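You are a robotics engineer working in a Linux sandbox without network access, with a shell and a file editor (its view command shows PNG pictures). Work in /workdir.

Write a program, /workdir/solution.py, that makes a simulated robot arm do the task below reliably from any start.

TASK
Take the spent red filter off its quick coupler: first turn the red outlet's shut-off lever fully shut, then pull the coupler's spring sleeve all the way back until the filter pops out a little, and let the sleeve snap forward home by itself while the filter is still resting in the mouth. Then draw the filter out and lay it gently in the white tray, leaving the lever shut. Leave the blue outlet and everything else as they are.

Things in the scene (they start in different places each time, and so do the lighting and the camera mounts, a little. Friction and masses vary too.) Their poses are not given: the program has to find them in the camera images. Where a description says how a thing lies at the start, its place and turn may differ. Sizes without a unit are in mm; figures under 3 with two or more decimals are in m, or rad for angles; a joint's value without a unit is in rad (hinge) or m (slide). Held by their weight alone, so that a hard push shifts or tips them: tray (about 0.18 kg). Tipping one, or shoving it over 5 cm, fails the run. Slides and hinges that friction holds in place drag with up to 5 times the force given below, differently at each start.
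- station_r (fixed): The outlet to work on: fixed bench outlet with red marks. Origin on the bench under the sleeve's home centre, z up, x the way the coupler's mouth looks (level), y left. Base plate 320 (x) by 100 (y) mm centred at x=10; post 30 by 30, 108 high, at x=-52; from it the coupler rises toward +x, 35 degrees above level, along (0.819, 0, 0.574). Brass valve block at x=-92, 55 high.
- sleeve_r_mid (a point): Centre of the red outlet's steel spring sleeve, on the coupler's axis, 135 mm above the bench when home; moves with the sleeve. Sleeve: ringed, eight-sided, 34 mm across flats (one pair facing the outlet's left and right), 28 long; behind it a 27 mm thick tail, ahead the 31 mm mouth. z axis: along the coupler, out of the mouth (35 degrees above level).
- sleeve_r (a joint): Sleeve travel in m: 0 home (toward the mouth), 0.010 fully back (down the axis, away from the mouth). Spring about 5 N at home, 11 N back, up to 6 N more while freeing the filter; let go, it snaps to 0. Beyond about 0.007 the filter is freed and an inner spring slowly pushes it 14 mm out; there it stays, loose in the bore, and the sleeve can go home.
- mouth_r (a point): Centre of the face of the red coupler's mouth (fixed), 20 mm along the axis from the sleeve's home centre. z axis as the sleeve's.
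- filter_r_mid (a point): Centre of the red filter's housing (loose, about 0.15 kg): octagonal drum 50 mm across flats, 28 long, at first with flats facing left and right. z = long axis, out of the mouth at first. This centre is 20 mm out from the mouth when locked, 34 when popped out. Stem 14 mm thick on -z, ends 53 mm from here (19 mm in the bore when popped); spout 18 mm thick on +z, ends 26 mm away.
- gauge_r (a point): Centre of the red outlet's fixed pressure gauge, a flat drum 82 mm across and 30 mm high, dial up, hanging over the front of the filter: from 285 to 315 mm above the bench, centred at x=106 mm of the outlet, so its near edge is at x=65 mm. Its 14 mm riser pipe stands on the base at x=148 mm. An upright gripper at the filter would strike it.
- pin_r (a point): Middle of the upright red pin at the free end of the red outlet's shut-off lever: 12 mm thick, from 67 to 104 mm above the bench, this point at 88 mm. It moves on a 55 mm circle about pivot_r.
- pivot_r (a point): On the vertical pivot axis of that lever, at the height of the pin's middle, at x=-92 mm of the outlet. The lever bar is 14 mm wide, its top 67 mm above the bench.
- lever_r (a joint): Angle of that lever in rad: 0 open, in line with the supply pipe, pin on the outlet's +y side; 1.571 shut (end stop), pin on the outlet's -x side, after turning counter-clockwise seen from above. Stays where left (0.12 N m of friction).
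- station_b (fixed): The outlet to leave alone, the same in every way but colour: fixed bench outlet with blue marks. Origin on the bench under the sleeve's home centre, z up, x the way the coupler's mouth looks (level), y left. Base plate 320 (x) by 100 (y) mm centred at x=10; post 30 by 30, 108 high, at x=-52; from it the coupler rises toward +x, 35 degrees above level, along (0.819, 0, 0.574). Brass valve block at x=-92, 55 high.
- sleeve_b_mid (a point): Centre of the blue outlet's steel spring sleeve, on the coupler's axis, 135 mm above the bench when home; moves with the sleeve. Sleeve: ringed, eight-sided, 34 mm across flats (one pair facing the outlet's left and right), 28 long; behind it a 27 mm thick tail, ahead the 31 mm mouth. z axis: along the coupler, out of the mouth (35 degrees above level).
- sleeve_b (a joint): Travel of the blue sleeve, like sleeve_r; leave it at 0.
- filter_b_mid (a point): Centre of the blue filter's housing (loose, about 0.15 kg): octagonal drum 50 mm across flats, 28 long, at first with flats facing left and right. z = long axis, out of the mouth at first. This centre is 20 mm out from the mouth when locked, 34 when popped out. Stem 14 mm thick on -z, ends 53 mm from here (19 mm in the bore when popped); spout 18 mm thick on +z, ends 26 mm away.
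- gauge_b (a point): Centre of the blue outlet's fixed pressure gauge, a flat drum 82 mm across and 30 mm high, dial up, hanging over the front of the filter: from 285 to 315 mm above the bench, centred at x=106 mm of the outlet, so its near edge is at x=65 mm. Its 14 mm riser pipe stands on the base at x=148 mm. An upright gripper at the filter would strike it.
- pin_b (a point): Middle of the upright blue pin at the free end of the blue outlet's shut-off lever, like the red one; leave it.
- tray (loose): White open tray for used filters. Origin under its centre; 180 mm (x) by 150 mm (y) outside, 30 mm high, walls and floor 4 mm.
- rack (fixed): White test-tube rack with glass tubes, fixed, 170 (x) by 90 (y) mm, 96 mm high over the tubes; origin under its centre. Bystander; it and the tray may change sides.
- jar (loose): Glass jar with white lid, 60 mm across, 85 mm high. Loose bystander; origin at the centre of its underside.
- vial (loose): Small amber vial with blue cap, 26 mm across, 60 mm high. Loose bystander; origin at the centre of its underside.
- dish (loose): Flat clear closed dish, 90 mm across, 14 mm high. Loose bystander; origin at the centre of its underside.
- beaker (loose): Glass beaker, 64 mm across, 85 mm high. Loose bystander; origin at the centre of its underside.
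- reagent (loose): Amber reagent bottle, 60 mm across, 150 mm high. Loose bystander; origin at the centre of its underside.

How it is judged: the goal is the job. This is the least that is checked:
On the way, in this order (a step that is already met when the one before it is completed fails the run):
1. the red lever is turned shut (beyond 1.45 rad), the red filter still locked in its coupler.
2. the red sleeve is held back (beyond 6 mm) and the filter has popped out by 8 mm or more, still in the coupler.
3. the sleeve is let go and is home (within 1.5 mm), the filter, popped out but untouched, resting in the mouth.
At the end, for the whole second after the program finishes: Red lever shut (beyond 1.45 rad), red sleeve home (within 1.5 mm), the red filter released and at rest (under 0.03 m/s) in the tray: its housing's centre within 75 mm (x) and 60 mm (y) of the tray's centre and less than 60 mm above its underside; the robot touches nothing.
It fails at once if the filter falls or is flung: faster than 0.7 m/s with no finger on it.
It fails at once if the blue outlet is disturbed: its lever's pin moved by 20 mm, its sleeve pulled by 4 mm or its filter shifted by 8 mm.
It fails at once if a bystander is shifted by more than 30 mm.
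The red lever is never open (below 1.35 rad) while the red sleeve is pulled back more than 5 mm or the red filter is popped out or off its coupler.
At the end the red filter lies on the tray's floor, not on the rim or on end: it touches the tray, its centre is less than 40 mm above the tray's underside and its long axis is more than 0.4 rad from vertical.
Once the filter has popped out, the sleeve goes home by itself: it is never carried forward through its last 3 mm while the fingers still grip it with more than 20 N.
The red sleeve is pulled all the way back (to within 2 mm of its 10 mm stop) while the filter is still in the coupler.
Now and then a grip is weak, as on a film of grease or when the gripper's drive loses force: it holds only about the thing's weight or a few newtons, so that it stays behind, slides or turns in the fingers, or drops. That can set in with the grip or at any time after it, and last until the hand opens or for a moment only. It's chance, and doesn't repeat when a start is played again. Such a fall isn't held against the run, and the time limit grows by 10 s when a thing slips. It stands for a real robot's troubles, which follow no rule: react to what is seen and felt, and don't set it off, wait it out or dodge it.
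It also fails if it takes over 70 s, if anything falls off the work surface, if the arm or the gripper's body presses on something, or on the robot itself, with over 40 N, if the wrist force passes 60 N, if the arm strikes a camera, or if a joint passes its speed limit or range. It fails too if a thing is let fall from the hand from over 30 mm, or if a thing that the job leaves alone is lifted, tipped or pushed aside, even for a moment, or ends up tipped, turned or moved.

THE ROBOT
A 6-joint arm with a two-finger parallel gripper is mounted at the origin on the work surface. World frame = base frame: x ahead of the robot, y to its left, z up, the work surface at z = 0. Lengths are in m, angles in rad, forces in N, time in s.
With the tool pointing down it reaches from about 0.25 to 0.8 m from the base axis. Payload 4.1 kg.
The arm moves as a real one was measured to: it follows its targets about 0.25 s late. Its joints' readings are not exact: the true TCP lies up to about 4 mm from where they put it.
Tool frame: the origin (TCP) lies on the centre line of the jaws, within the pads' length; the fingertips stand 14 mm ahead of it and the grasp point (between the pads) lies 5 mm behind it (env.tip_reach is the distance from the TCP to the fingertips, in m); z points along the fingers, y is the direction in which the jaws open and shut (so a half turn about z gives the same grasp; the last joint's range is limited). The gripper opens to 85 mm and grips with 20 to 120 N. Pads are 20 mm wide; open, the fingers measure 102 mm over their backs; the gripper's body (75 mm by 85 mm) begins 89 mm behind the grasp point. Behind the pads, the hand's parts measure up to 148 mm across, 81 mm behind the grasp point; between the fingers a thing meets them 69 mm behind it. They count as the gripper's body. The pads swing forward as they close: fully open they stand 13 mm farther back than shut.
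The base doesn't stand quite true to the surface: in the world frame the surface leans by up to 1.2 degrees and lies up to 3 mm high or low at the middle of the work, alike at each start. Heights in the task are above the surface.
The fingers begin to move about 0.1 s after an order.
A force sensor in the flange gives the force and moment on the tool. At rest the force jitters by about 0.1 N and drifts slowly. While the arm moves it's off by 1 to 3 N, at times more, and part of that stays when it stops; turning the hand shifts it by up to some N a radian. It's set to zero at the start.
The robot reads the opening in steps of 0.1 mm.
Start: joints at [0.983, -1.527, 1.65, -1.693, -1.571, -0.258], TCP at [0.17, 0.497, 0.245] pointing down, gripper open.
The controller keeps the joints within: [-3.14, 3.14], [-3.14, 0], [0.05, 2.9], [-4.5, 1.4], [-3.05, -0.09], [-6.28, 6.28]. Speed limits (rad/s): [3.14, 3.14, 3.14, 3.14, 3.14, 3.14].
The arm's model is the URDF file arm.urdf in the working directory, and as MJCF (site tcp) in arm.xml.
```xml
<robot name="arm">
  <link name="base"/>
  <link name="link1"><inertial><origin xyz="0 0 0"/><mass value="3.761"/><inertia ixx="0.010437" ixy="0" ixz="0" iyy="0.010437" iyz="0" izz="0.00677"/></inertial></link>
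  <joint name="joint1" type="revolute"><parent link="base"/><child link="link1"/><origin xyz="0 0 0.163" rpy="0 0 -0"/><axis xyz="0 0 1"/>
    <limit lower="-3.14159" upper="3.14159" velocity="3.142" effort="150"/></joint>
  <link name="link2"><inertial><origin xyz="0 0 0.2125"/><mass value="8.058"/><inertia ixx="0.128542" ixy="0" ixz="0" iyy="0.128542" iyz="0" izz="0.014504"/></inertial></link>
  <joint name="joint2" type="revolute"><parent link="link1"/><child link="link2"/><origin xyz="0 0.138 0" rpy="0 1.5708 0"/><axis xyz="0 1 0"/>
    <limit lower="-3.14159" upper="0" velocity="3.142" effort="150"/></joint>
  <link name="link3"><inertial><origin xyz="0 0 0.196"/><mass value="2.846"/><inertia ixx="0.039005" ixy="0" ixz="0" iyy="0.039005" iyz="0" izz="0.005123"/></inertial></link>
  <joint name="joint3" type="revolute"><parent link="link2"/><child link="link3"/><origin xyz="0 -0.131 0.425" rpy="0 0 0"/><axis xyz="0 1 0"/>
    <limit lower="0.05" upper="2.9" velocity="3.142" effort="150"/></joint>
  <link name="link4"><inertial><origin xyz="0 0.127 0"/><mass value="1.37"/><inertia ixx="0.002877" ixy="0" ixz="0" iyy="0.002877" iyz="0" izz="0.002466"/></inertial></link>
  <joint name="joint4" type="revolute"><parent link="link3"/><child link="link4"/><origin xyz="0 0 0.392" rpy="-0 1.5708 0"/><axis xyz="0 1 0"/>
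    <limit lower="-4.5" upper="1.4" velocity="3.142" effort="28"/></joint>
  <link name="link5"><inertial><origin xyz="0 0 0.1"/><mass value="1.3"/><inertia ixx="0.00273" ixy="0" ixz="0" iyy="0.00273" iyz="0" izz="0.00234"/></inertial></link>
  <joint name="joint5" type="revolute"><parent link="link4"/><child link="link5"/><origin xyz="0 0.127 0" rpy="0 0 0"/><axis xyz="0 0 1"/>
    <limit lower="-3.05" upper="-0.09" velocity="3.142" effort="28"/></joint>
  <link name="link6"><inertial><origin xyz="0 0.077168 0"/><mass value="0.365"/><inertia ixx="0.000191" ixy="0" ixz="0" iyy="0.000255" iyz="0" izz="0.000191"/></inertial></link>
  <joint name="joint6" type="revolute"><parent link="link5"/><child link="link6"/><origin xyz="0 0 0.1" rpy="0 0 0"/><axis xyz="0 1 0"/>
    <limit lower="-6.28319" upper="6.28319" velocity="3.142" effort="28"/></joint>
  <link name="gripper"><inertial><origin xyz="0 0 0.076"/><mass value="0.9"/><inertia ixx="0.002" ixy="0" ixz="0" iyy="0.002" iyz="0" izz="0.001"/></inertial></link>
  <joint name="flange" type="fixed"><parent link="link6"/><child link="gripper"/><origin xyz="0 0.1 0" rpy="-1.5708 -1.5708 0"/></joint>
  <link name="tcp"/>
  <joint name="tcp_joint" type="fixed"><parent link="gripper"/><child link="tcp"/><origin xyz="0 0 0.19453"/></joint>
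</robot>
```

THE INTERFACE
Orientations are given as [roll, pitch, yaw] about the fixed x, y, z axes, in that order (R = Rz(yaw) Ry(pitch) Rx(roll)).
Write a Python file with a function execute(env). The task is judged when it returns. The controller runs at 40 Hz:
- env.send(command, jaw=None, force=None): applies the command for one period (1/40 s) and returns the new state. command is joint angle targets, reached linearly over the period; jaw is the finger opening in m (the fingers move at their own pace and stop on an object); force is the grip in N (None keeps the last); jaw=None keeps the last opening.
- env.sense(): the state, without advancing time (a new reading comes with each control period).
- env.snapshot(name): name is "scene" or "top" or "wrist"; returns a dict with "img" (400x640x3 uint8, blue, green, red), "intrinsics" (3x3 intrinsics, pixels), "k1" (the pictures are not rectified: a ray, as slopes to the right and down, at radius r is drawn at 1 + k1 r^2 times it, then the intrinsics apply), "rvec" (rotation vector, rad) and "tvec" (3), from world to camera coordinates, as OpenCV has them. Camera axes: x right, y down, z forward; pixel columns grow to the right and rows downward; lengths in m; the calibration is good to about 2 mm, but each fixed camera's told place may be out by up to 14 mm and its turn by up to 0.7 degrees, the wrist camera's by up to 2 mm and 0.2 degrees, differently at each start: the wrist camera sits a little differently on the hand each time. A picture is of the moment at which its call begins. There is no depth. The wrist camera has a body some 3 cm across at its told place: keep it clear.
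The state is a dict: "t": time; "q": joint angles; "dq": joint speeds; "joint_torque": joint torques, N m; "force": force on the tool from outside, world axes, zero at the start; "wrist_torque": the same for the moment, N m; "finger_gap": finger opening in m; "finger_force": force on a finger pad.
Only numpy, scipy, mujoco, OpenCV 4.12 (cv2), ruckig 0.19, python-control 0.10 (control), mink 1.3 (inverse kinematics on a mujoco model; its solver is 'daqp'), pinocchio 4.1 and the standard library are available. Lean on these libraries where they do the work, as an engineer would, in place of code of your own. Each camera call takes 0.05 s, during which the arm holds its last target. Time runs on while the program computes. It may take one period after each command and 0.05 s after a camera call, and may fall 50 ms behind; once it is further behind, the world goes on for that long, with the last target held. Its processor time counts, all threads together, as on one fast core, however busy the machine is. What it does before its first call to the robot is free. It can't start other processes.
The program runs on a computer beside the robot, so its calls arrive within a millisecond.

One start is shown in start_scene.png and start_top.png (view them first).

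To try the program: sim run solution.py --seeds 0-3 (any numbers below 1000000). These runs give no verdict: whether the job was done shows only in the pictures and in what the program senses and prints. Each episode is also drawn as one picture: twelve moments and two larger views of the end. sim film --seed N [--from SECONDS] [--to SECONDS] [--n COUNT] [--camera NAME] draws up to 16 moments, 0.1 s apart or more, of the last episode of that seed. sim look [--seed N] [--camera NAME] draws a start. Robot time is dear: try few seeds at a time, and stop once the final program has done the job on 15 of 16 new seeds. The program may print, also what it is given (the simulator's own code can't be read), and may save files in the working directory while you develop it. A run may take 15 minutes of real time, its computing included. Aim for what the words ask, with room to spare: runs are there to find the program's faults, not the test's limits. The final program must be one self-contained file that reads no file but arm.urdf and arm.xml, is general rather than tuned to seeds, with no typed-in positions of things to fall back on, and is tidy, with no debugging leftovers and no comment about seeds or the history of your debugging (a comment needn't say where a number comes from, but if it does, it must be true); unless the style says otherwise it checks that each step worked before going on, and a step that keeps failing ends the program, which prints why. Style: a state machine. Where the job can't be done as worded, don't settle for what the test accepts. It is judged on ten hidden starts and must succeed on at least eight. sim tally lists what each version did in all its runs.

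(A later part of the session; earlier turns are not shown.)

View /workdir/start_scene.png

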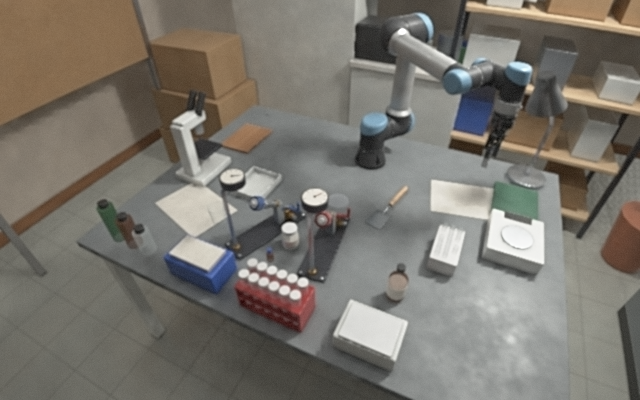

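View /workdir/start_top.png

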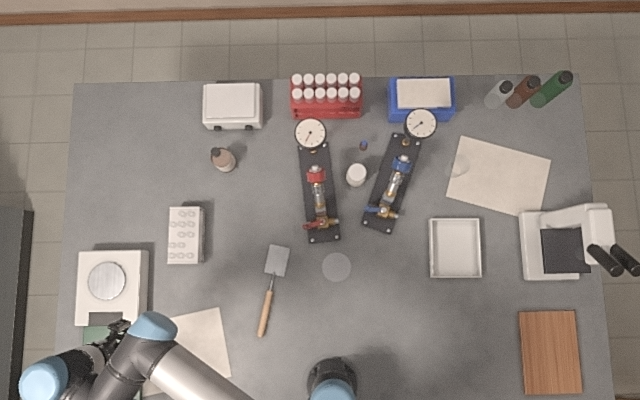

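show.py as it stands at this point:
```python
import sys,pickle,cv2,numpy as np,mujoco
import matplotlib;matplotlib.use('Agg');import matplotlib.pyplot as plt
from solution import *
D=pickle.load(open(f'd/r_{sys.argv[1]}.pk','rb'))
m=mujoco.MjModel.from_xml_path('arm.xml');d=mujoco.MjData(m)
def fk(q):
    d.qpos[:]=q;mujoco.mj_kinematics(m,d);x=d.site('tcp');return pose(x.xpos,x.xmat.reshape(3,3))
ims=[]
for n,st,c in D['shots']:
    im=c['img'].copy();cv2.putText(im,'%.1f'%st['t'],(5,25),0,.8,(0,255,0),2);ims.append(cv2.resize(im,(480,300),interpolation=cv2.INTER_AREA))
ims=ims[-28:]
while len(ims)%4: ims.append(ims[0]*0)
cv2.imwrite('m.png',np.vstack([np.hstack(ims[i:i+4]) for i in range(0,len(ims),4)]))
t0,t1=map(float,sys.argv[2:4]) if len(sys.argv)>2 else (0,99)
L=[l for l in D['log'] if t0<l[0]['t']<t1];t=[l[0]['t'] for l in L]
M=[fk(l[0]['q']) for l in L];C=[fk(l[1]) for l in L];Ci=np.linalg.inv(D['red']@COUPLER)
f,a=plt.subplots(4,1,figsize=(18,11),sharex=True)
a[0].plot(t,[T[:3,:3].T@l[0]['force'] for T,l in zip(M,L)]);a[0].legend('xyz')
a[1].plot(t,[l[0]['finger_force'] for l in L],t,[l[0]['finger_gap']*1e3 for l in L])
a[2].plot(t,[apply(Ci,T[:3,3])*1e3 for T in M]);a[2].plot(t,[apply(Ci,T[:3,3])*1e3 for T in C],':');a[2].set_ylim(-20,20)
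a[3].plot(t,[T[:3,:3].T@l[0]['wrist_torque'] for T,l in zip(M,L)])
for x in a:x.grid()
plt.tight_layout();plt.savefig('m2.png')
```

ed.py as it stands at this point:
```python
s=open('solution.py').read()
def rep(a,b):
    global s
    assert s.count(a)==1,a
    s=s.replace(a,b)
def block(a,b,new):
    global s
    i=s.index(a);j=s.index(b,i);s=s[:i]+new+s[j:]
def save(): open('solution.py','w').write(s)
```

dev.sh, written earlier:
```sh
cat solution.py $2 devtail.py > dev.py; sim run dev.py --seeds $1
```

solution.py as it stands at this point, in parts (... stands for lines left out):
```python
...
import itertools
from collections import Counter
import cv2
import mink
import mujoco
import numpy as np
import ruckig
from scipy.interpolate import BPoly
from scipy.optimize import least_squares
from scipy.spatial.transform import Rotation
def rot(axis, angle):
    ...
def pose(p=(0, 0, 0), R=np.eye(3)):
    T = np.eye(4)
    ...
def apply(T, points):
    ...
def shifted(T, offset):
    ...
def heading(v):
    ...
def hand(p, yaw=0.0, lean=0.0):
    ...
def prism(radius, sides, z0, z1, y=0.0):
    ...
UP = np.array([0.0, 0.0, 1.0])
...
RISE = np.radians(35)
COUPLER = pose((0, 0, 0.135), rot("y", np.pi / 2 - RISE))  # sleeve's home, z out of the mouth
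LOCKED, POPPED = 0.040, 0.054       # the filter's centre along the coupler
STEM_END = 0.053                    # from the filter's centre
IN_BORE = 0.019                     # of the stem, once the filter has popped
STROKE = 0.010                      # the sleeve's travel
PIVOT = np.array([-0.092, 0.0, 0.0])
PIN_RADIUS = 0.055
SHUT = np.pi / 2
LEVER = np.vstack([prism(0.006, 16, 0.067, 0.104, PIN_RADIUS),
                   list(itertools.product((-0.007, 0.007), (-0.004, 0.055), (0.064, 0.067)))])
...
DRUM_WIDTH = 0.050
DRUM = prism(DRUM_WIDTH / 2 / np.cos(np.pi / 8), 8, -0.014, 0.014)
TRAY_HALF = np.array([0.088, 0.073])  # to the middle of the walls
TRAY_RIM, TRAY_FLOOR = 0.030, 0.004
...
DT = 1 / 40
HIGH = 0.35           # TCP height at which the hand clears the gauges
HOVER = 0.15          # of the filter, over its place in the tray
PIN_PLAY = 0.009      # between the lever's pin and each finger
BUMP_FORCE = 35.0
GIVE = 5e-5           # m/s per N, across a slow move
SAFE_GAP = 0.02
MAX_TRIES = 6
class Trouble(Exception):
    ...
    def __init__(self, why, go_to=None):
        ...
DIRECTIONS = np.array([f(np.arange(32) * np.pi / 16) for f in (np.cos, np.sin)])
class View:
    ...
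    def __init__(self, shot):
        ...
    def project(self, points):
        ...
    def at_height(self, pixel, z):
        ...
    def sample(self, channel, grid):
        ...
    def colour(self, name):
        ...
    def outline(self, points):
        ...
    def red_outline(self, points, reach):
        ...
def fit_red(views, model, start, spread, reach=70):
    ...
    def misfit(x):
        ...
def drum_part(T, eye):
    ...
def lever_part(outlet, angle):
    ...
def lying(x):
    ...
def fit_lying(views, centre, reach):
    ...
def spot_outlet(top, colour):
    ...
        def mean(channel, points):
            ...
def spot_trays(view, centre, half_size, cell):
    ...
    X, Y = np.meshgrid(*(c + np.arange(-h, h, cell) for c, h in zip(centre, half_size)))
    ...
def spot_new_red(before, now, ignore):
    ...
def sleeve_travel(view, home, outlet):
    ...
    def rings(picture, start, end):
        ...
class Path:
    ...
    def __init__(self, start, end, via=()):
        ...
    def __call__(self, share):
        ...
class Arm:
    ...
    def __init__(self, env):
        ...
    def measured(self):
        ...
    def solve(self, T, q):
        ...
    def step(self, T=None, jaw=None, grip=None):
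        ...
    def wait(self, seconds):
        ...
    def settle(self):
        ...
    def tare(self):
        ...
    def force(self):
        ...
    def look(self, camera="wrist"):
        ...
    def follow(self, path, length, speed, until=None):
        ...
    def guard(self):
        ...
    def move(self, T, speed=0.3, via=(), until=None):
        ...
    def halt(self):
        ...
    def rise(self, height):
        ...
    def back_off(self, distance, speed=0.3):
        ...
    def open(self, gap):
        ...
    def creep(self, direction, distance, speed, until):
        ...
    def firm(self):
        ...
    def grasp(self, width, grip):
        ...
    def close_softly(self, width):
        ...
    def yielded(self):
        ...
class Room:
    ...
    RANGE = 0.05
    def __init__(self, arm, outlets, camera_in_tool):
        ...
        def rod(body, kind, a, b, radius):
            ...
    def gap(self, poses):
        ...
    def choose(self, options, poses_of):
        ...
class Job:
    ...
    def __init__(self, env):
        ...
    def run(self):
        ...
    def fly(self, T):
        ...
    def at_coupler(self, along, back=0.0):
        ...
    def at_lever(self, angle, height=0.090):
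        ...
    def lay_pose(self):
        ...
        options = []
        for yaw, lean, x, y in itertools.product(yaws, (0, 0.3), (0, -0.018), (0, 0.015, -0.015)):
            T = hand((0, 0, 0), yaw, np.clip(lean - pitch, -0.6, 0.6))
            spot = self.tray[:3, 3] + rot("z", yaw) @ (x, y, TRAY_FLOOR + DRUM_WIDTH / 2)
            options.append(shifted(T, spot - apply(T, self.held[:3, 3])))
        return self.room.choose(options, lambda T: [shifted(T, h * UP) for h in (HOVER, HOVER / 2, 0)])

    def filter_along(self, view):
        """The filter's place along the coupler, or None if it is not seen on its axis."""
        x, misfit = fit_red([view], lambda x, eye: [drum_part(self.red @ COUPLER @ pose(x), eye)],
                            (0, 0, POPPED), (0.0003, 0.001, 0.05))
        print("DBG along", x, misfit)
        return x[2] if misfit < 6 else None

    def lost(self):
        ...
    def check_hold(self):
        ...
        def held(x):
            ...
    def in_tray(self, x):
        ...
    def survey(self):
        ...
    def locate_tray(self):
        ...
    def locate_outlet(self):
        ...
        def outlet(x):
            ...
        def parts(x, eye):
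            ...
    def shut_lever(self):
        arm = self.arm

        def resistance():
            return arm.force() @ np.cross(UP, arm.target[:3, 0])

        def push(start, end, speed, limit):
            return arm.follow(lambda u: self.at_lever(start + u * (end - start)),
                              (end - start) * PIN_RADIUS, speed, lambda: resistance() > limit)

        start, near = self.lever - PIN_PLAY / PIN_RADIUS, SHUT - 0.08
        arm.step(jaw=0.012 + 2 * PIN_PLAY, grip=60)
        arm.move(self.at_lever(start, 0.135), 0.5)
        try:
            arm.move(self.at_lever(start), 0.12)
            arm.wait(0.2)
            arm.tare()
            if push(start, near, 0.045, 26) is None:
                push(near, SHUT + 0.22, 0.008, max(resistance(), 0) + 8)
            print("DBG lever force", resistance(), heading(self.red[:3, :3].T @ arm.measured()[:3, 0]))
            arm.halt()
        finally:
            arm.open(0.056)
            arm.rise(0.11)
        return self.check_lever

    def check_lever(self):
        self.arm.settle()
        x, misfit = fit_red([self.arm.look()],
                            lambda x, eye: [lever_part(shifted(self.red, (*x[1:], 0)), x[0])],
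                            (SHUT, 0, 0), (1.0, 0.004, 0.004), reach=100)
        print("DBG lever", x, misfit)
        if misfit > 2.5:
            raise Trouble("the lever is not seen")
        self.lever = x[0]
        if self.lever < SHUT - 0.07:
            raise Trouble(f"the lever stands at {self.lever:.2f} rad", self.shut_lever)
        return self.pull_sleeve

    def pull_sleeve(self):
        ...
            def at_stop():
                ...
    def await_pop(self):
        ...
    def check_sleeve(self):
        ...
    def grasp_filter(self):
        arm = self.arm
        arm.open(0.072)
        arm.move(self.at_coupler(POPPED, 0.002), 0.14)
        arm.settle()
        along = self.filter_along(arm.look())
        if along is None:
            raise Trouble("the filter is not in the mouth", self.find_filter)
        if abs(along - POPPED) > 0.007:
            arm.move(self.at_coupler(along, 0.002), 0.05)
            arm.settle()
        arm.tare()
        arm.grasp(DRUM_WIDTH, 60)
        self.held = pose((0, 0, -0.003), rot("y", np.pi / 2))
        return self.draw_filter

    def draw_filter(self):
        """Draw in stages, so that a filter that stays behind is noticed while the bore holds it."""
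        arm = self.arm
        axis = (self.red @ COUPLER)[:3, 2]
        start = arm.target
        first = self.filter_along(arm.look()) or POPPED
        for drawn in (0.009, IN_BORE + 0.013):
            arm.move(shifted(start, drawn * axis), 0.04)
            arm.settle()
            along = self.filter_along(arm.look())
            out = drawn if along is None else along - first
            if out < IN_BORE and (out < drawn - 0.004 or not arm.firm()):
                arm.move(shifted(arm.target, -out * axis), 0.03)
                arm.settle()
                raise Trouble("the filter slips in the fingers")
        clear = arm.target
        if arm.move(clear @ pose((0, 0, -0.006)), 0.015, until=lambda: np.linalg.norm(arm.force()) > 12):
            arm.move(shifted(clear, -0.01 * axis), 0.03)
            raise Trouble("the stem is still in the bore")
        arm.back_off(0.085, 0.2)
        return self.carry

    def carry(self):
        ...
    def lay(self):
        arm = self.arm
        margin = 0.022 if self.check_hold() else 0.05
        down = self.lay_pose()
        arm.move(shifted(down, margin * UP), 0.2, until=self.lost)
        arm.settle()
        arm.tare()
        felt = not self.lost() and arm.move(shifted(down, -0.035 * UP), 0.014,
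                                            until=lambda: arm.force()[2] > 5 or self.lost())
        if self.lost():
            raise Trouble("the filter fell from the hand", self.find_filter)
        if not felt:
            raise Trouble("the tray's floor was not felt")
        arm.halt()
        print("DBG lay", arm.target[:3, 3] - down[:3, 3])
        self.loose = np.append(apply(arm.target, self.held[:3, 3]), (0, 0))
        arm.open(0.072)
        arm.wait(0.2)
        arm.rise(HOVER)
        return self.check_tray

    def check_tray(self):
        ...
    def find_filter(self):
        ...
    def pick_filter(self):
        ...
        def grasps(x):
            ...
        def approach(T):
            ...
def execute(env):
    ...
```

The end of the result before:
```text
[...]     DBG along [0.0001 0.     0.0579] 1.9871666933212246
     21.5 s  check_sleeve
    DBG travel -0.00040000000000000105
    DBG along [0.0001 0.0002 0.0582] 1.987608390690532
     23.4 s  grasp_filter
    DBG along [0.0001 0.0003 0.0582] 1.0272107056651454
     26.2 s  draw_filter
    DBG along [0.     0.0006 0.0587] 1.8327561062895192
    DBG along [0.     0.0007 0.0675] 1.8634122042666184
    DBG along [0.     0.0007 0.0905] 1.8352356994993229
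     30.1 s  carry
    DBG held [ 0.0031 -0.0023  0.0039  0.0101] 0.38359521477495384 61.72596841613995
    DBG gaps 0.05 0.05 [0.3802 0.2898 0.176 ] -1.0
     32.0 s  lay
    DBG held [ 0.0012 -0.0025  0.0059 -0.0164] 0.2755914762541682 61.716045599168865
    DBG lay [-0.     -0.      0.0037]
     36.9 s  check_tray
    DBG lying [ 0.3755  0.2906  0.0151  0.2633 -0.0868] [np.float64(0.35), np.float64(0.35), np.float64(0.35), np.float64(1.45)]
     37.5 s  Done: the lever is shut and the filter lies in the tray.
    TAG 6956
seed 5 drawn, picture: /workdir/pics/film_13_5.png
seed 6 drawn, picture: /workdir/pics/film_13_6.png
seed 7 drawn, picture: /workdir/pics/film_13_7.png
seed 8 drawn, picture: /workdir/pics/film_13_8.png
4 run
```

```bash
cd /workdir; python3 show.py 2194 8 40
```

View /workdir/m.png

View /workdir/m2.png

View /workdir/pics/film_13_7.png

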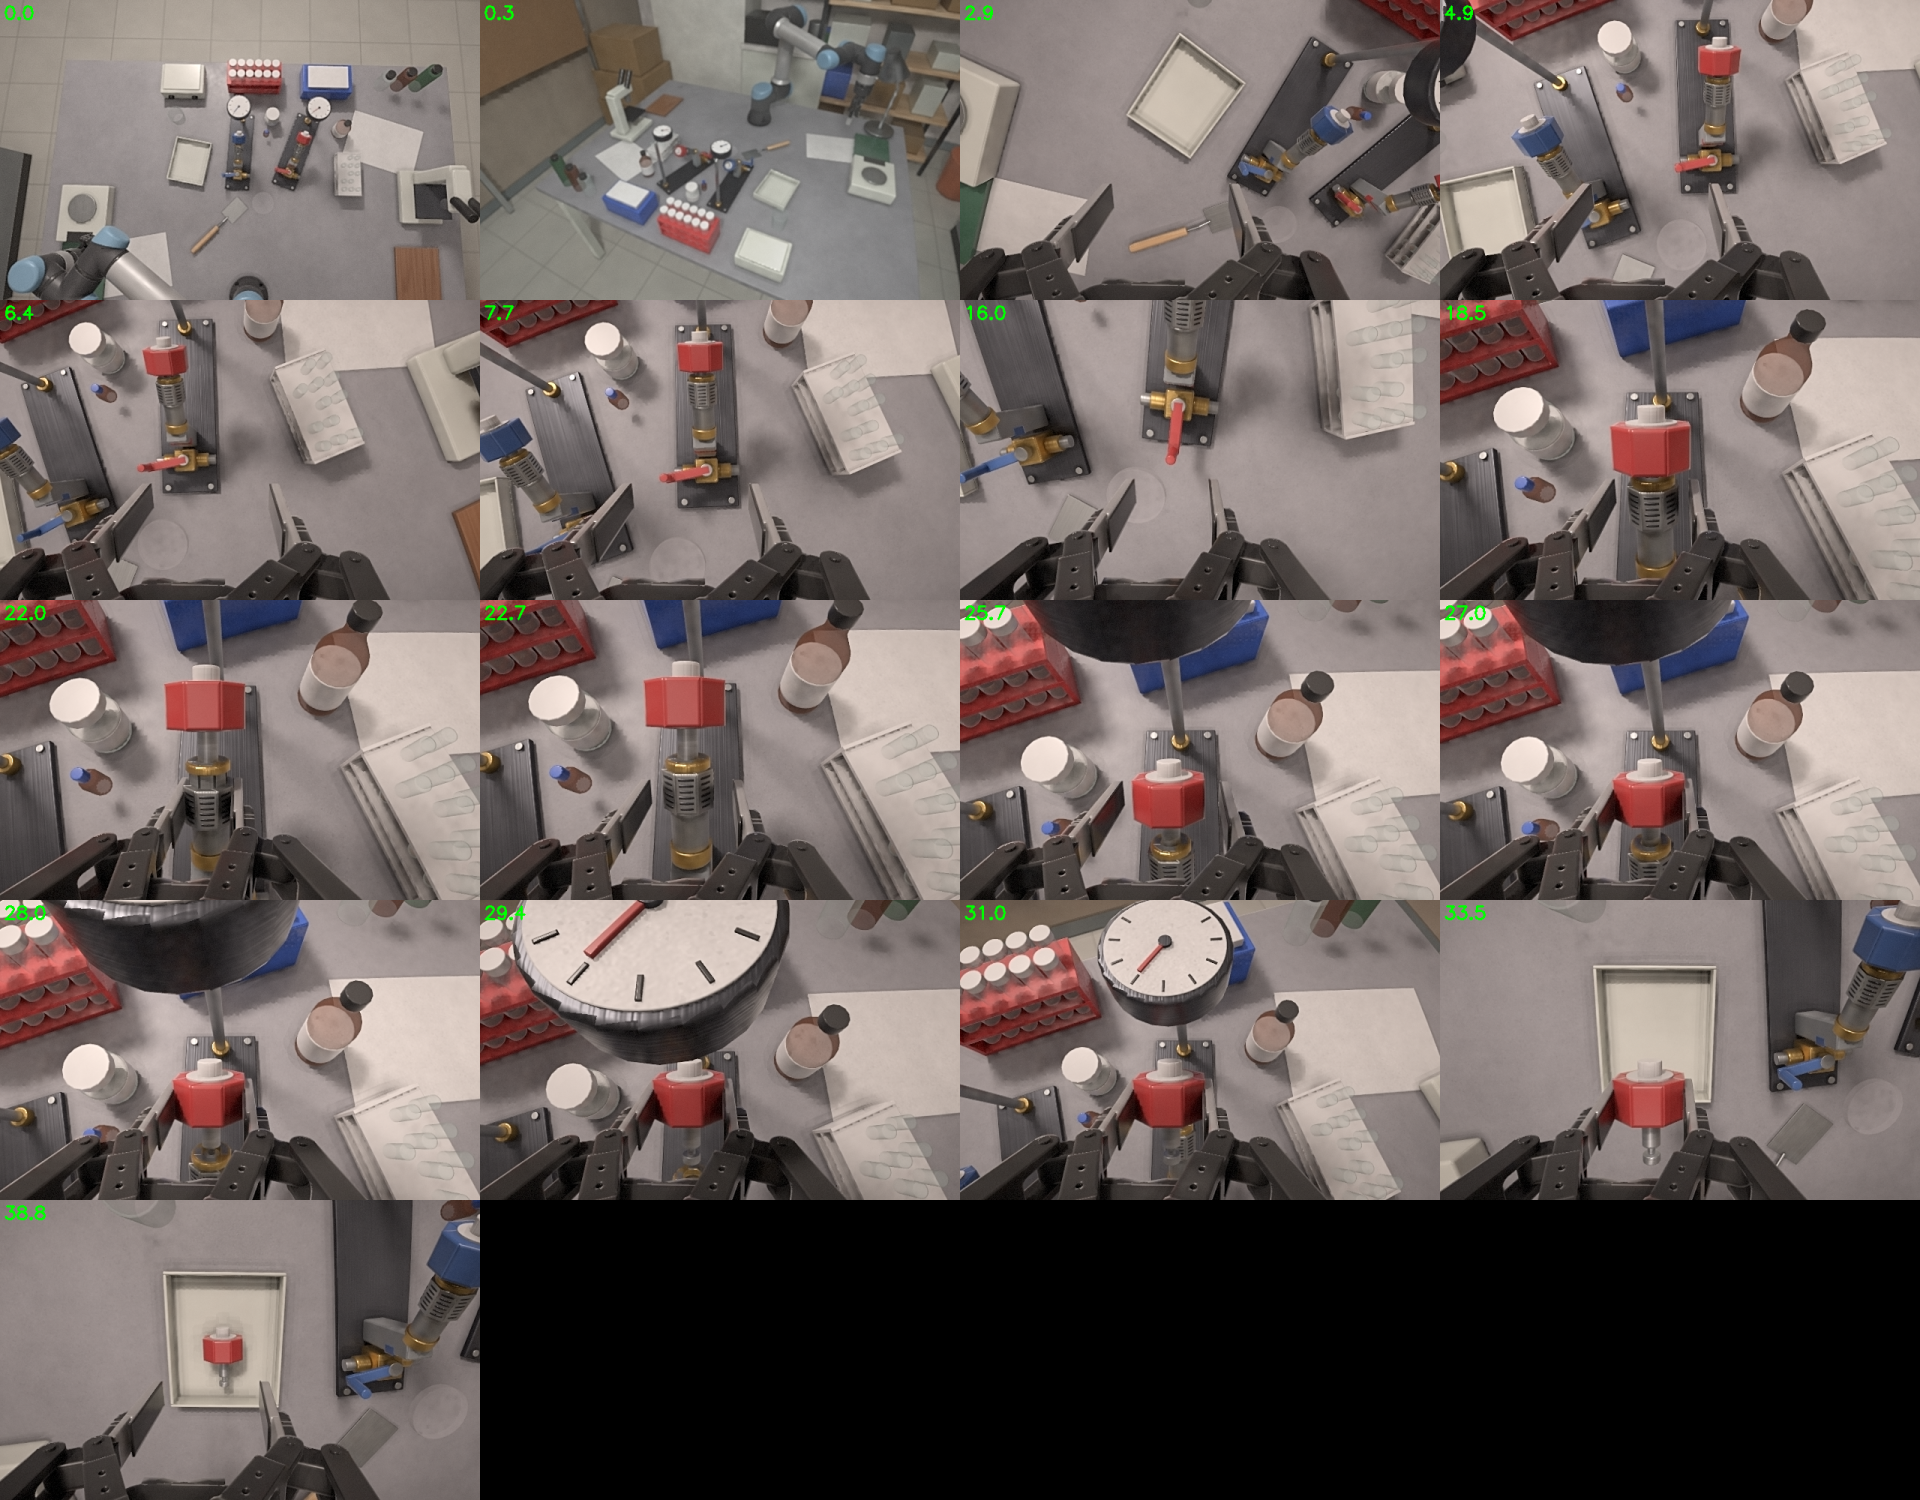

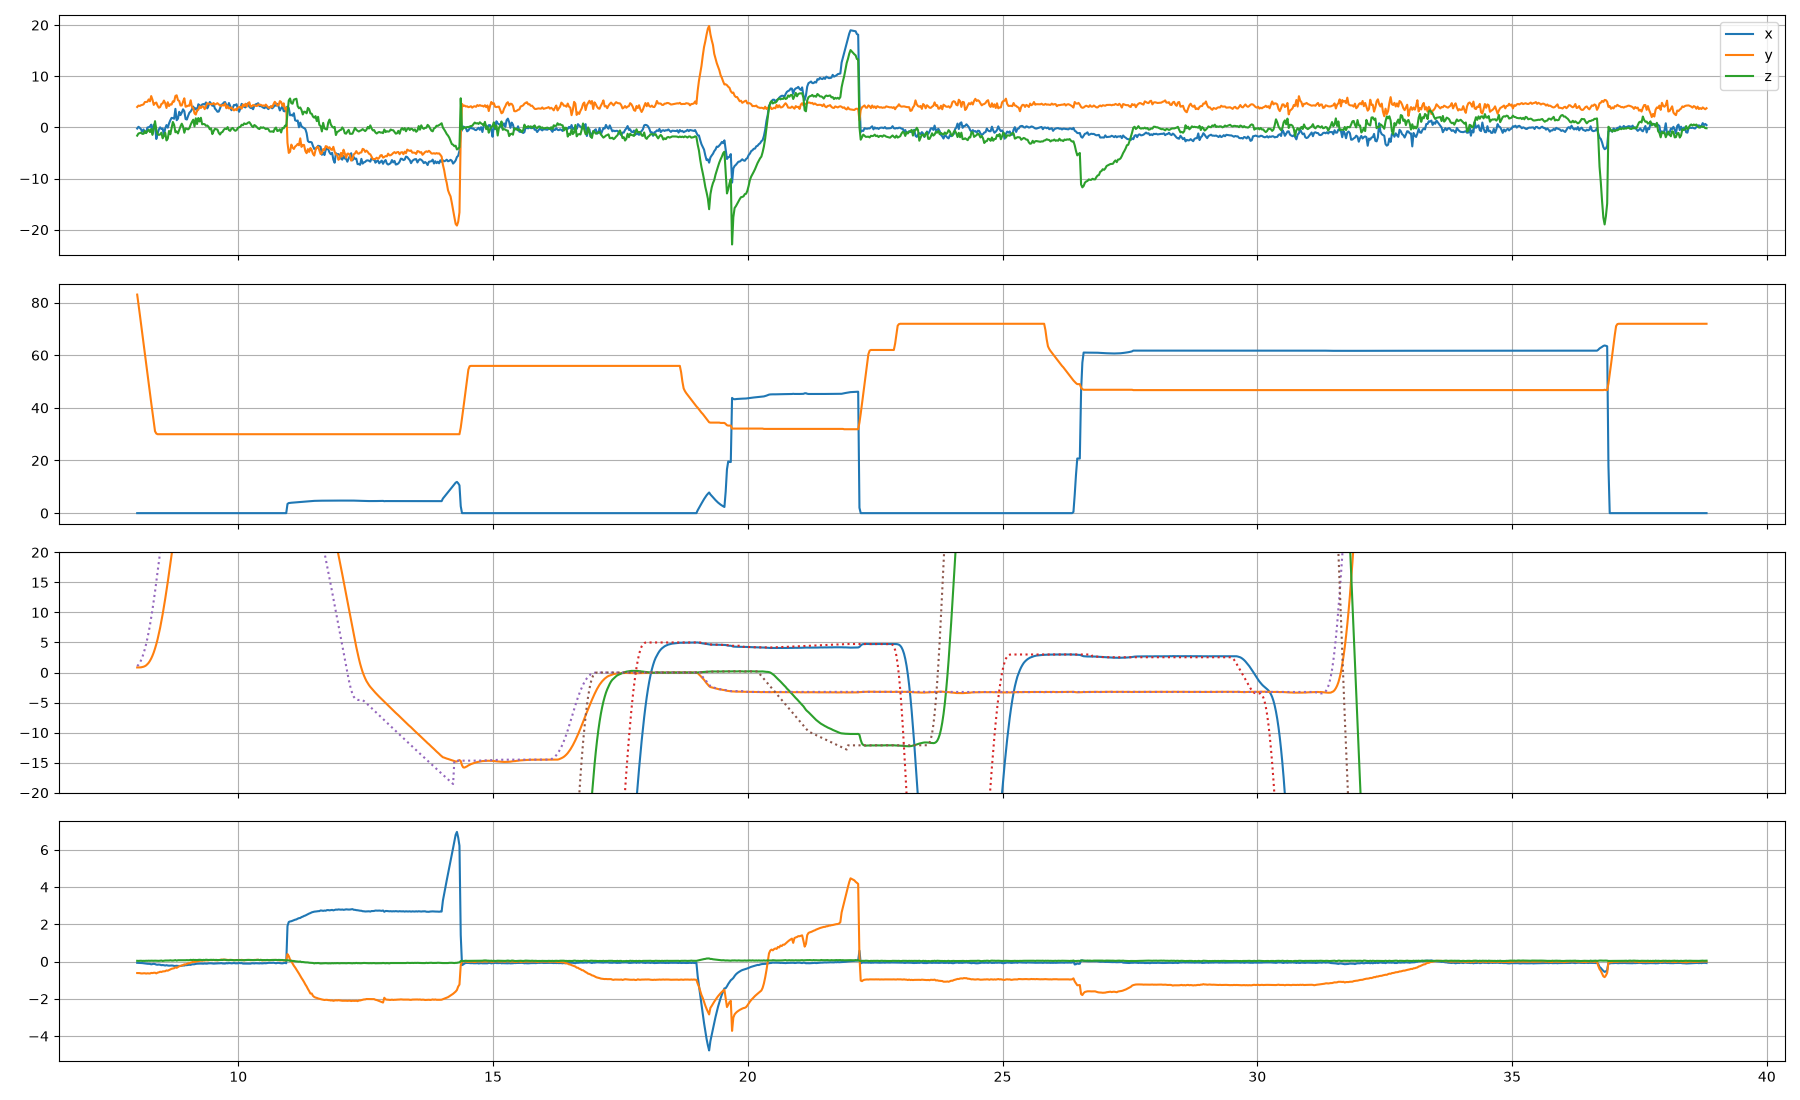

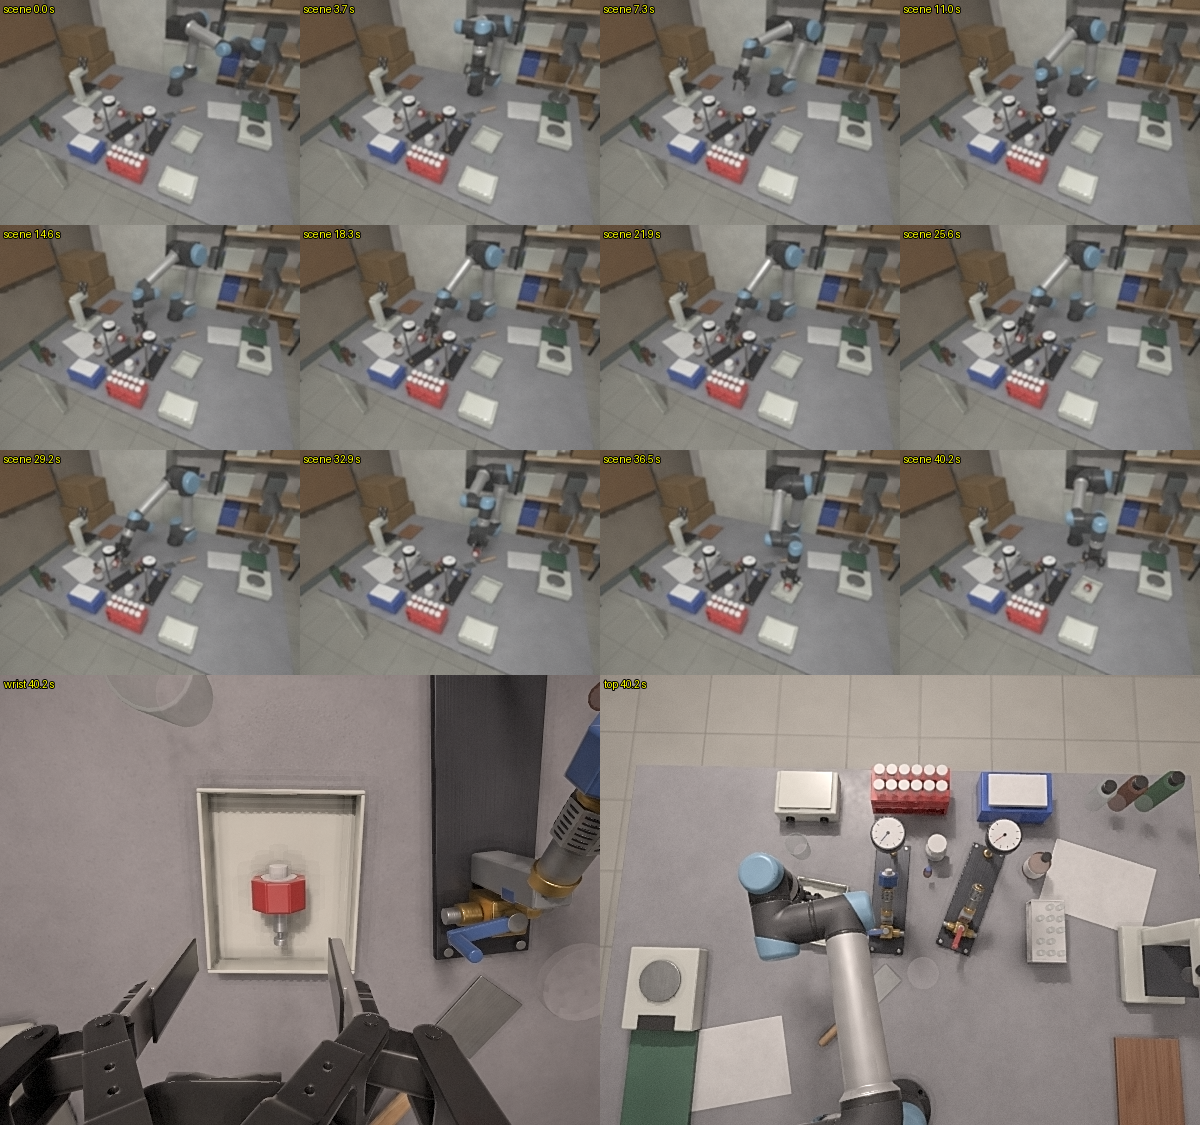

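```bash
cd /workdir; python3 - <<'E'
from ed import *
rep("def filter_along(self, view):","def filter_along(self, view, expected=POPPED):")
rep("(0, 0, POPPED), (0.0003, 0.001, 0.05))","(0, 0, expected), (0.0003, 0.001, 0.05), reach=100)")
rep("            along = self.filter_along(arm.look())\n            out","            along = self.filter_along(arm.look(), first + drawn / 2)\n            out")
rep("IN_BORE + 0.013","IN_BORE + 0.011")
rep("-0.035 * UP), 0.014","-0.035 * UP), 0.011")
rep("            arm.open(0.056)\n            arm.rise(0.11)","            arm.open(0.038)\n            arm.rise(0.11)")
rep("    def check_lever(self):\n","    def check_lever(self):\n        self.arm.step(jaw=0.056)\n")
save()
E
cat > inject.py <<'E'

_carry=Job.carry
def carry(self):
    if not getattr(self,'dropped',0):
        self.dropped=1; arm=self.arm; step=arm.step; n=[0]
        when=[1,25,45,65][int(abs(self.red[1,3])*1e2)%4]; print('INJECT at step',when)
        def hooked(T=None,jaw=None,grip=None):
            n[0]+=1
            if n[0]==when: jaw=0.056
            if n[0]==when+10: jaw=0.0
            step(T,jaw,grip)
        arm.step=hooked
    return _carry(self)
Job.carry=carry
E
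sh dev.sh 5-6 inject.py | grep -v -e along -e travel
```

```text
seed 5: ran (57.3 s, 0.35 s of it while the program computed)
  peaks (forces smoothed over 0.04 s; joint_speed as a share of its limit): {'wrist_N': 25.92, 'joint_speed': 0.6}
  printed:
      0.0 s  survey
    DBG spot red 1.2785895
    DBG spot blue 1.0004982
      0.0 s  locate_tray
    DBG tray [0.5335 0.3285 0.    ] [0.5319 0.3366 0.    ] 0.06018015742301941
      2.2 s  locate_outlet
    DBG outlet [ 0.0114  0.0034 -0.0088  0.0016  0.0038  0.0028  0.3419] 0.761637984695791
    DBG [ 0.5693 -0.2259 -0.0088] [0.6135 0.1366 0.    ] -0.5556573706055443 0.03490658503988659
      7.2 s  shut_lever
    DBG lever force 16.751411585489578 0.09933513641261783
     14.1 s  check_lever
    DBG lever [ 1.6179 -0.0028  0.0019] 0.9958729883359949
     14.7 s  pull_sleeve
    DBG side -0.0017197233540612311
     21.0 s  check_sleeve
     22.8 s  grasp_filter
     25.6 s  draw_filter
     29.5 s  carry
    INJECT at step 45
    DBG held [ 0.0013 -0.0022  0.0053 -0.0775] 0.5359874365153916 61.71804035133391
    DBG gaps 0.05 0.05 [0.5319 0.3366 0.176 ] -0.9999999999999999
     31.3 s  lay
    DBG held [ 0.0002  0.0015 -0.001   0.244 ] 35.04041263970539 0.0
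             the filter is no longer in the hand
     31.3 s  find_filter
    DBG spot [ 0.5446 -0.0444  0.025 ]
    DBG lying [ 0.5418 -0.0397  0.0211  0.0837  0.1419] [np.float64(0.59), np.float64(0.58), np.float64(0.58), np.float64(0.58)]
     38.6 s  pick_filter
    DBG pick [ 0.  0. -1.] [0.9965 0.0836 0.    ] 0.0400856722853127
    DBG lying [ 0.541  -0.0406  0.0141  0.0492 -0.0655] [np.float64(0.27), np.float64(0.27), np.float64(1.01), np.float64(1.1)]
     47.8 s  carry
    DBG held [ 0.0019 -0.0023  0.0001 -0.0459] 1.336922782985277 61.720506915589795
    DBG gaps 0.05 0.05 [0.532  0.3366 0.18  ] -0.9978561684958402
     50.0 s  lay
    DBG held [ 0.0007 -0.0022  0.0029  0.0006] 1.459794606908252 61.70903895806987
    DBG lay [0.0001 0.0001 0.0024]
     55.4 s  check_tray
    DBG lying [ 0.5289  0.3381  0.0187 -0.0377 -0.0445] [np.float64(0.28), np.float64(0.29), np.float64(1.33), np.float64(0.29)]
     56.0 s  Done: the lever is shut and the filter lies in the tray.
    TAG 4378
seed 6: ran (59.93 s, 0.51 s of it while the program computed)
  peaks (forces smoothed over 0.04 s; joint_speed as a share of its limit): {'wrist_N': 25.69, 'joint_speed': 0.71}
  printed:
      0.0 s  survey
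    DBG spot red 1.0519431
    DBG spot blue 0.91295385
      0.0 s  locate_tray
    DBG tray [ 0.5349 -0.3318  0.    ] [ 0.5345 -0.3298  0.    ] 0.05695448815822601
      3.2 s  locate_outlet
    DBG outlet [ 0.0089  0.002  -0.0022  0.002   0.0011  0.0187  0.1555] 0.718604167483718
    DBG [ 0.616   0.1032 -0.0022] [ 0.583 -0.143  0.   ] 0.402689134180973 0.03490658503988659
      7.9 s  shut_lever
    DBG lever force 23.121642286927703 0.13226977174693422
     15.4 s  check_lever
    DBG lever [ 1.626  -0.0018 -0.0002] 1.1277126624507585
     16.0 s  pull_sleeve
    DBG side -0.002695383889394748
     22.2 s  check_sleeve
     24.1 s  grasp_filter
     26.9 s  draw_filter
     30.8 s  carry
    INJECT at step 45
    DBG held [ 0.0007 -0.0019  0.003  -0.0862] 1.2981194126246047 61.67735210387036
    DBG gaps 0.05 0.05 [ 0.5345 -0.3298  0.176 ] -0.9999999999999999
     32.6 s  lay
    DBG held [0. 0. 0. 0.] inf 0.0
             the filter is no longer in the hand
     32.6 s  find_filter
    DBG spot [ 0.4358 -0.022   0.025 ]
    DBG lying [ 0.4355 -0.0133  0.02    0.6024  0.0978] [np.float64(0.7), np.float64(0.7), np.float64(0.7), np.float64(0.7)]
     40.3 s  pick_filter
    DBG pick [ 0.  0. -1.] [0.824  0.5666 0.    ] 0.029871794171553105
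    DBG lying [ 0.4322 -0.0168  0.0145  0.5995 -0.0497] [np.float64(0.36), np.float64(0.36), np.float64(1.46), np.float64(1.04)]
     49.6 s  carry
    DBG held [ 0.0009 -0.0021  0.002  -0.0084] 1.256410920032595 61.70107875150279
    DBG gaps 0.05 0.05 [ 0.5346 -0.3298  0.18  ] -0.9987668121126604
     51.7 s  lay
    DBG held [ 0.0005 -0.0019  0.002  -0.0681] 1.1594402496514826 61.68488013181559
    DBG lay [ 0.    -0.    -0.007]
     57.9 s  check_tray
    DBG lying [ 0.5326 -0.3276  0.0107  0.1924 -0.0529] [np.float64(0.25), np.float64(0.26), np.float64(0.27), np.float64(1.3)]
     58.5 s  Done: the lever is shut and the filter lies in the tray.
    TAG 7395
seed 5 drawn, picture: /workdir/pics/film_15_5.png
seed 6 drawn, picture: /workdir/pics/film_15_6.png
2 run
```

```bash
cd /workdir; cat > inject.py <<'E'

def _wrap(name,when):
    f=getattr(Job,name)
    def g(self):
        key=round(abs(self.red[1,3])*100)
        w=when.get(key)
        if w and not getattr(self,'dropped',0):
            self.dropped=1; arm=self.arm; step=arm.step; n=[0]; print('INJECT',name,w)
            def hooked(T=None,jaw=None,grip=None):
                n[0]+=1
                if n[0]==w: jaw=0.054
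                if n[0]==w+10: jaw=0.0
                step(T,jaw,grip)
            arm.step=hooked
        return f(self)
    g.__name__=name; setattr(Job,name,g)
_wrap('draw_filter',{18:85,13:125})
_wrap('lay',{10:15})
E
sh dev.sh 6-8 inject.py | grep -v -e travel -e 'spot [rb]' -e lever -e outlet
```

```text
seed 6: ran (45.33 s, 0.55 s of it while the program computed)
  peaks (forces smoothed over 0.04 s; joint_speed as a share of its limit): {'wrist_N': 25.97, 'joint_speed': 0.66}
  printed:
      0.0 s  survey
      0.0 s  locate_tray
    DBG tray [ 0.5349 -0.3318  0.    ] [ 0.5345 -0.3298  0.    ] 0.056823018938302994
    DBG [ 0.616   0.1032 -0.0022] [ 0.583 -0.143  0.   ] 0.40289442638643075 0.03490658503988659
     15.9 s  pull_sleeve
    DBG along [ 0.     -0.0008  0.0408] 0.4465211744191088
    DBG side -0.002662936756135076
    DBG along [ 0.0001 -0.0005  0.0569] 1.6232770031070818
     22.2 s  check_sleeve
    DBG along [ 0.0001 -0.0004  0.0572] 1.5853058281375187
     24.1 s  grasp_filter
    DBG along [ 0.0001 -0.0006  0.0575] 0.858275360851831
     26.9 s  draw_filter
    DBG along [ 0.     -0.0004  0.0567] 1.5251256749132147
    DBG along [ 0.     -0.0004  0.0656] 1.4505472069584577
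    DBG along [ 0.    -0.     0.085] 1.6951343991747883
     30.7 s  carry
    DBG held [-0.0013 -0.0021  0.0047 -0.0931] 1.451096673714634 68.29324250238129
    DBG gaps 0.05 0.05 [ 0.5345 -0.3298  0.176 ] -0.9999999999999999
     33.3 s  lay
    INJECT lay 15
    DBG held [-0.0015 -0.0026  0.0045 -0.1315] 1.5566367804531343 68.26711128994248
             the filter fell from the hand
     35.0 s  find_filter
    DBG spot [ 0.507 -0.371  0.025]
    DBG lying [ 0.5027 -0.3581  0.0197  2.5645 -0.1159] [np.float64(0.59), np.float64(0.59), np.float64(0.58), np.float64(0.59)]
    TAG 7395
seed 7: stopped at 70.00 s: out of time (70.0 s, 1.05 s of it while the program computed)
  peaks (forces smoothed over 0.04 s; joint_speed as a share of its limit): {'wrist_N': 27.06, 'joint_speed': 0.66}
  printed:
      0.0 s  survey
      0.0 s  locate_tray
    DBG tray [0.5235 0.2535 0.    ] [0.5185 0.2604 0.    ] 0.07327266782522202
    DBG [ 0.5687 -0.1783 -0.0062] [0.5597 0.0539 0.    ] -0.3634854087671258 -0.1047197551196598
     15.2 s  pull_sleeve
    DBG along [ 0.0001 -0.0004  0.0416] 0.7093552562393832
    DBG side -0.0032040670994153697
    DBG along [0.0001 0.0001 0.0577] 1.9048676108974167
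     21.6 s  check_sleeve
    DBG along [0.0001 0.0001 0.0579] 1.9022412793931274
     23.5 s  grasp_filter
    DBG along [ 0.0001 -0.0003  0.06  ] 1.062904819776259
     26.3 s  draw_filter
    INJECT draw_filter 85
    DBG along [ 0.0001 -0.0009  0.0606] 1.5740106130478473
    DBG along [ 0.0001 -0.0009  0.0693] 1.5670323012167822
    DBG along [ 0.0001 -0.0009  0.0903] 1.600310665371122
     30.1 s  carry
    DBG held [-0.0087 -0.0027  0.0051 -0.0598] 14.82326938287833 0.0
             the filter is no longer in the hand
     30.1 s  find_filter
    DBG spot [ 0.6024 -0.1751  0.025 ]
    DBG lying [ 0.5876 -0.1884  0.0148 -0.263   0.0927] [np.float64(2.46), np.float64(2.46), np.float64(3.64), np.float64(2.46)]
     38.0 s  pick_filter
             there is no room for the arm
     38.0 s  find_filter
    DBG spot [ 0.604  -0.1754  0.025 ]
    DBG lying [ 0.5877 -0.1883  0.0148 -0.2634  0.0945] [np.float64(2.46), np.float64(2.46), np.float64(3.63), np.float64(2.46)]
     44.9 s  pick_filter
             there is no room for the arm
     44.9 s  find_filter
    DBG spot [ 0.6033 -0.1756  0.025 ]
    DBG lying [ 0.5876 -0.1884  0.0146 -0.2704  0.0989] [np.float64(2.38), np.float64(2.38), np.float64(3.66), np.float64(2.38)]
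     51.8 s  pick_filter
             there is no room for the arm
     51.8 s  find_filter
    DBG spot [ 0.6036 -0.1754  0.025 ]
    DBG lying [ 0.588  -0.1882  0.0138 -0.2696  0.0943] [np.float64(2.34), np.float64(2.34), np.float64(3.59), np.float64(2.35)]
     58.5 s  pick_filter
             there is no room for the arm
     58.5 s  find_filter
    DBG spot [ 0.6027 -0.1749  0.025 ]
    DBG lying [ 0.5877 -0.1883  0.0148 -0.264   0.0934] [np.float64(2.45), np.float64(2.45), np.float64(3.63), np.float64(2.45)]
     65.2 s  pick_filter
             there is no room for the arm
     65.2 s  find_filter
    DBG spot [ 0.6023 -0.1753  0.025 ]
seed 8: ran (55.25 s, 1.25 s of it while the program computed)
  peaks (forces smoothed over 0.04 s; joint_speed as a share of its limit): {'wrist_N': 26.38, 'joint_speed': 0.64}
  printed:
      0.0 s  survey
      0.0 s  locate_tray
    DBG tray [0.3833 0.2782 0.    ] [0.3802 0.2898 0.    ] 0.07295198738574982
    DBG [ 0.5523  0.1274 -0.0043] [ 0.599  -0.1692  0.    ] 0.1167545701630275 0.0
     15.3 s  pull_sleeve
    DBG along [0.0001 0.0008 0.0412] 0.7627298094155334
    DBG side -0.0018529895475481173
    DBG along [0.0001 0.     0.0578] 2.041746641407109
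     21.6 s  check_sleeve
    DBG along [0.0001 0.0001 0.0582] 2.0129464127298267
     23.5 s  grasp_filter
    DBG along [0.0001 0.0005 0.0583] 0.9342890103500351
     26.3 s  draw_filter
    INJECT draw_filter 125
    DBG along [0.0001 0.0004 0.0591] 1.5620197275293408
    DBG along [0.     0.0007 0.0675] 1.8068168303433088
    DBG along [0.     0.0006 0.0885] 1.9380892340667366
     30.1 s  carry
    DBG held [-0.0109  0.0037  0.0097  0.5991] 2.4077270839797342 0.0
             the filter is no longer in the hand
     30.2 s  find_filter
    DBG spot None
             the fixed cameras do not show the filter
     33.7 s  find_filter
    DBG spot [0.5826 0.0822 0.025 ]
    DBG lying [0.5604 0.1108 0.037  0.4964 0.2443] [np.float64(1.56), np.float64(1.48), np.float64(1.76), np.float64(1.87)]
     38.7 s  pick_filter
             there is no room for the arm
     38.7 s  find_filter
    DBG spot None
             the fixed cameras do not show the filter
     41.3 s  find_filter
    DBG spot None
             the fixed cameras do not show the filter
     42.7 s  find_filter
    DBG spot [0.5813 0.0815 0.025 ]
    DBG lying [0.5603 0.1112 0.0392 0.284  0.2797] [np.float64(1.41), np.float64(1.47), np.float64(1.73), np.float64(1.72)]
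     47.7 s  pick_filter
             there is no room for the arm
     47.7 s  find_filter
    DBG spot [0.5813 0.0815 0.025 ]
    DBG lying [0.5603 0.1111 0.0394 0.2855 0.2804] [np.float64(1.42), np.float64(1.46), np.float64(1.75), np.float64(1.79)]
     53.7 s  pick_filter
             there is no room for the arm
    Stopped: find_filter keeps failing (there is no room for the arm).
    TAG 6956
seed 6 drawn, picture: /workdir/pics/film_18_6.png
seed 7 drawn, picture: /workdir/pics/film_18_7.png
seed 8 drawn, picture: /workdir/pics/film_18_8.png
3 run
```

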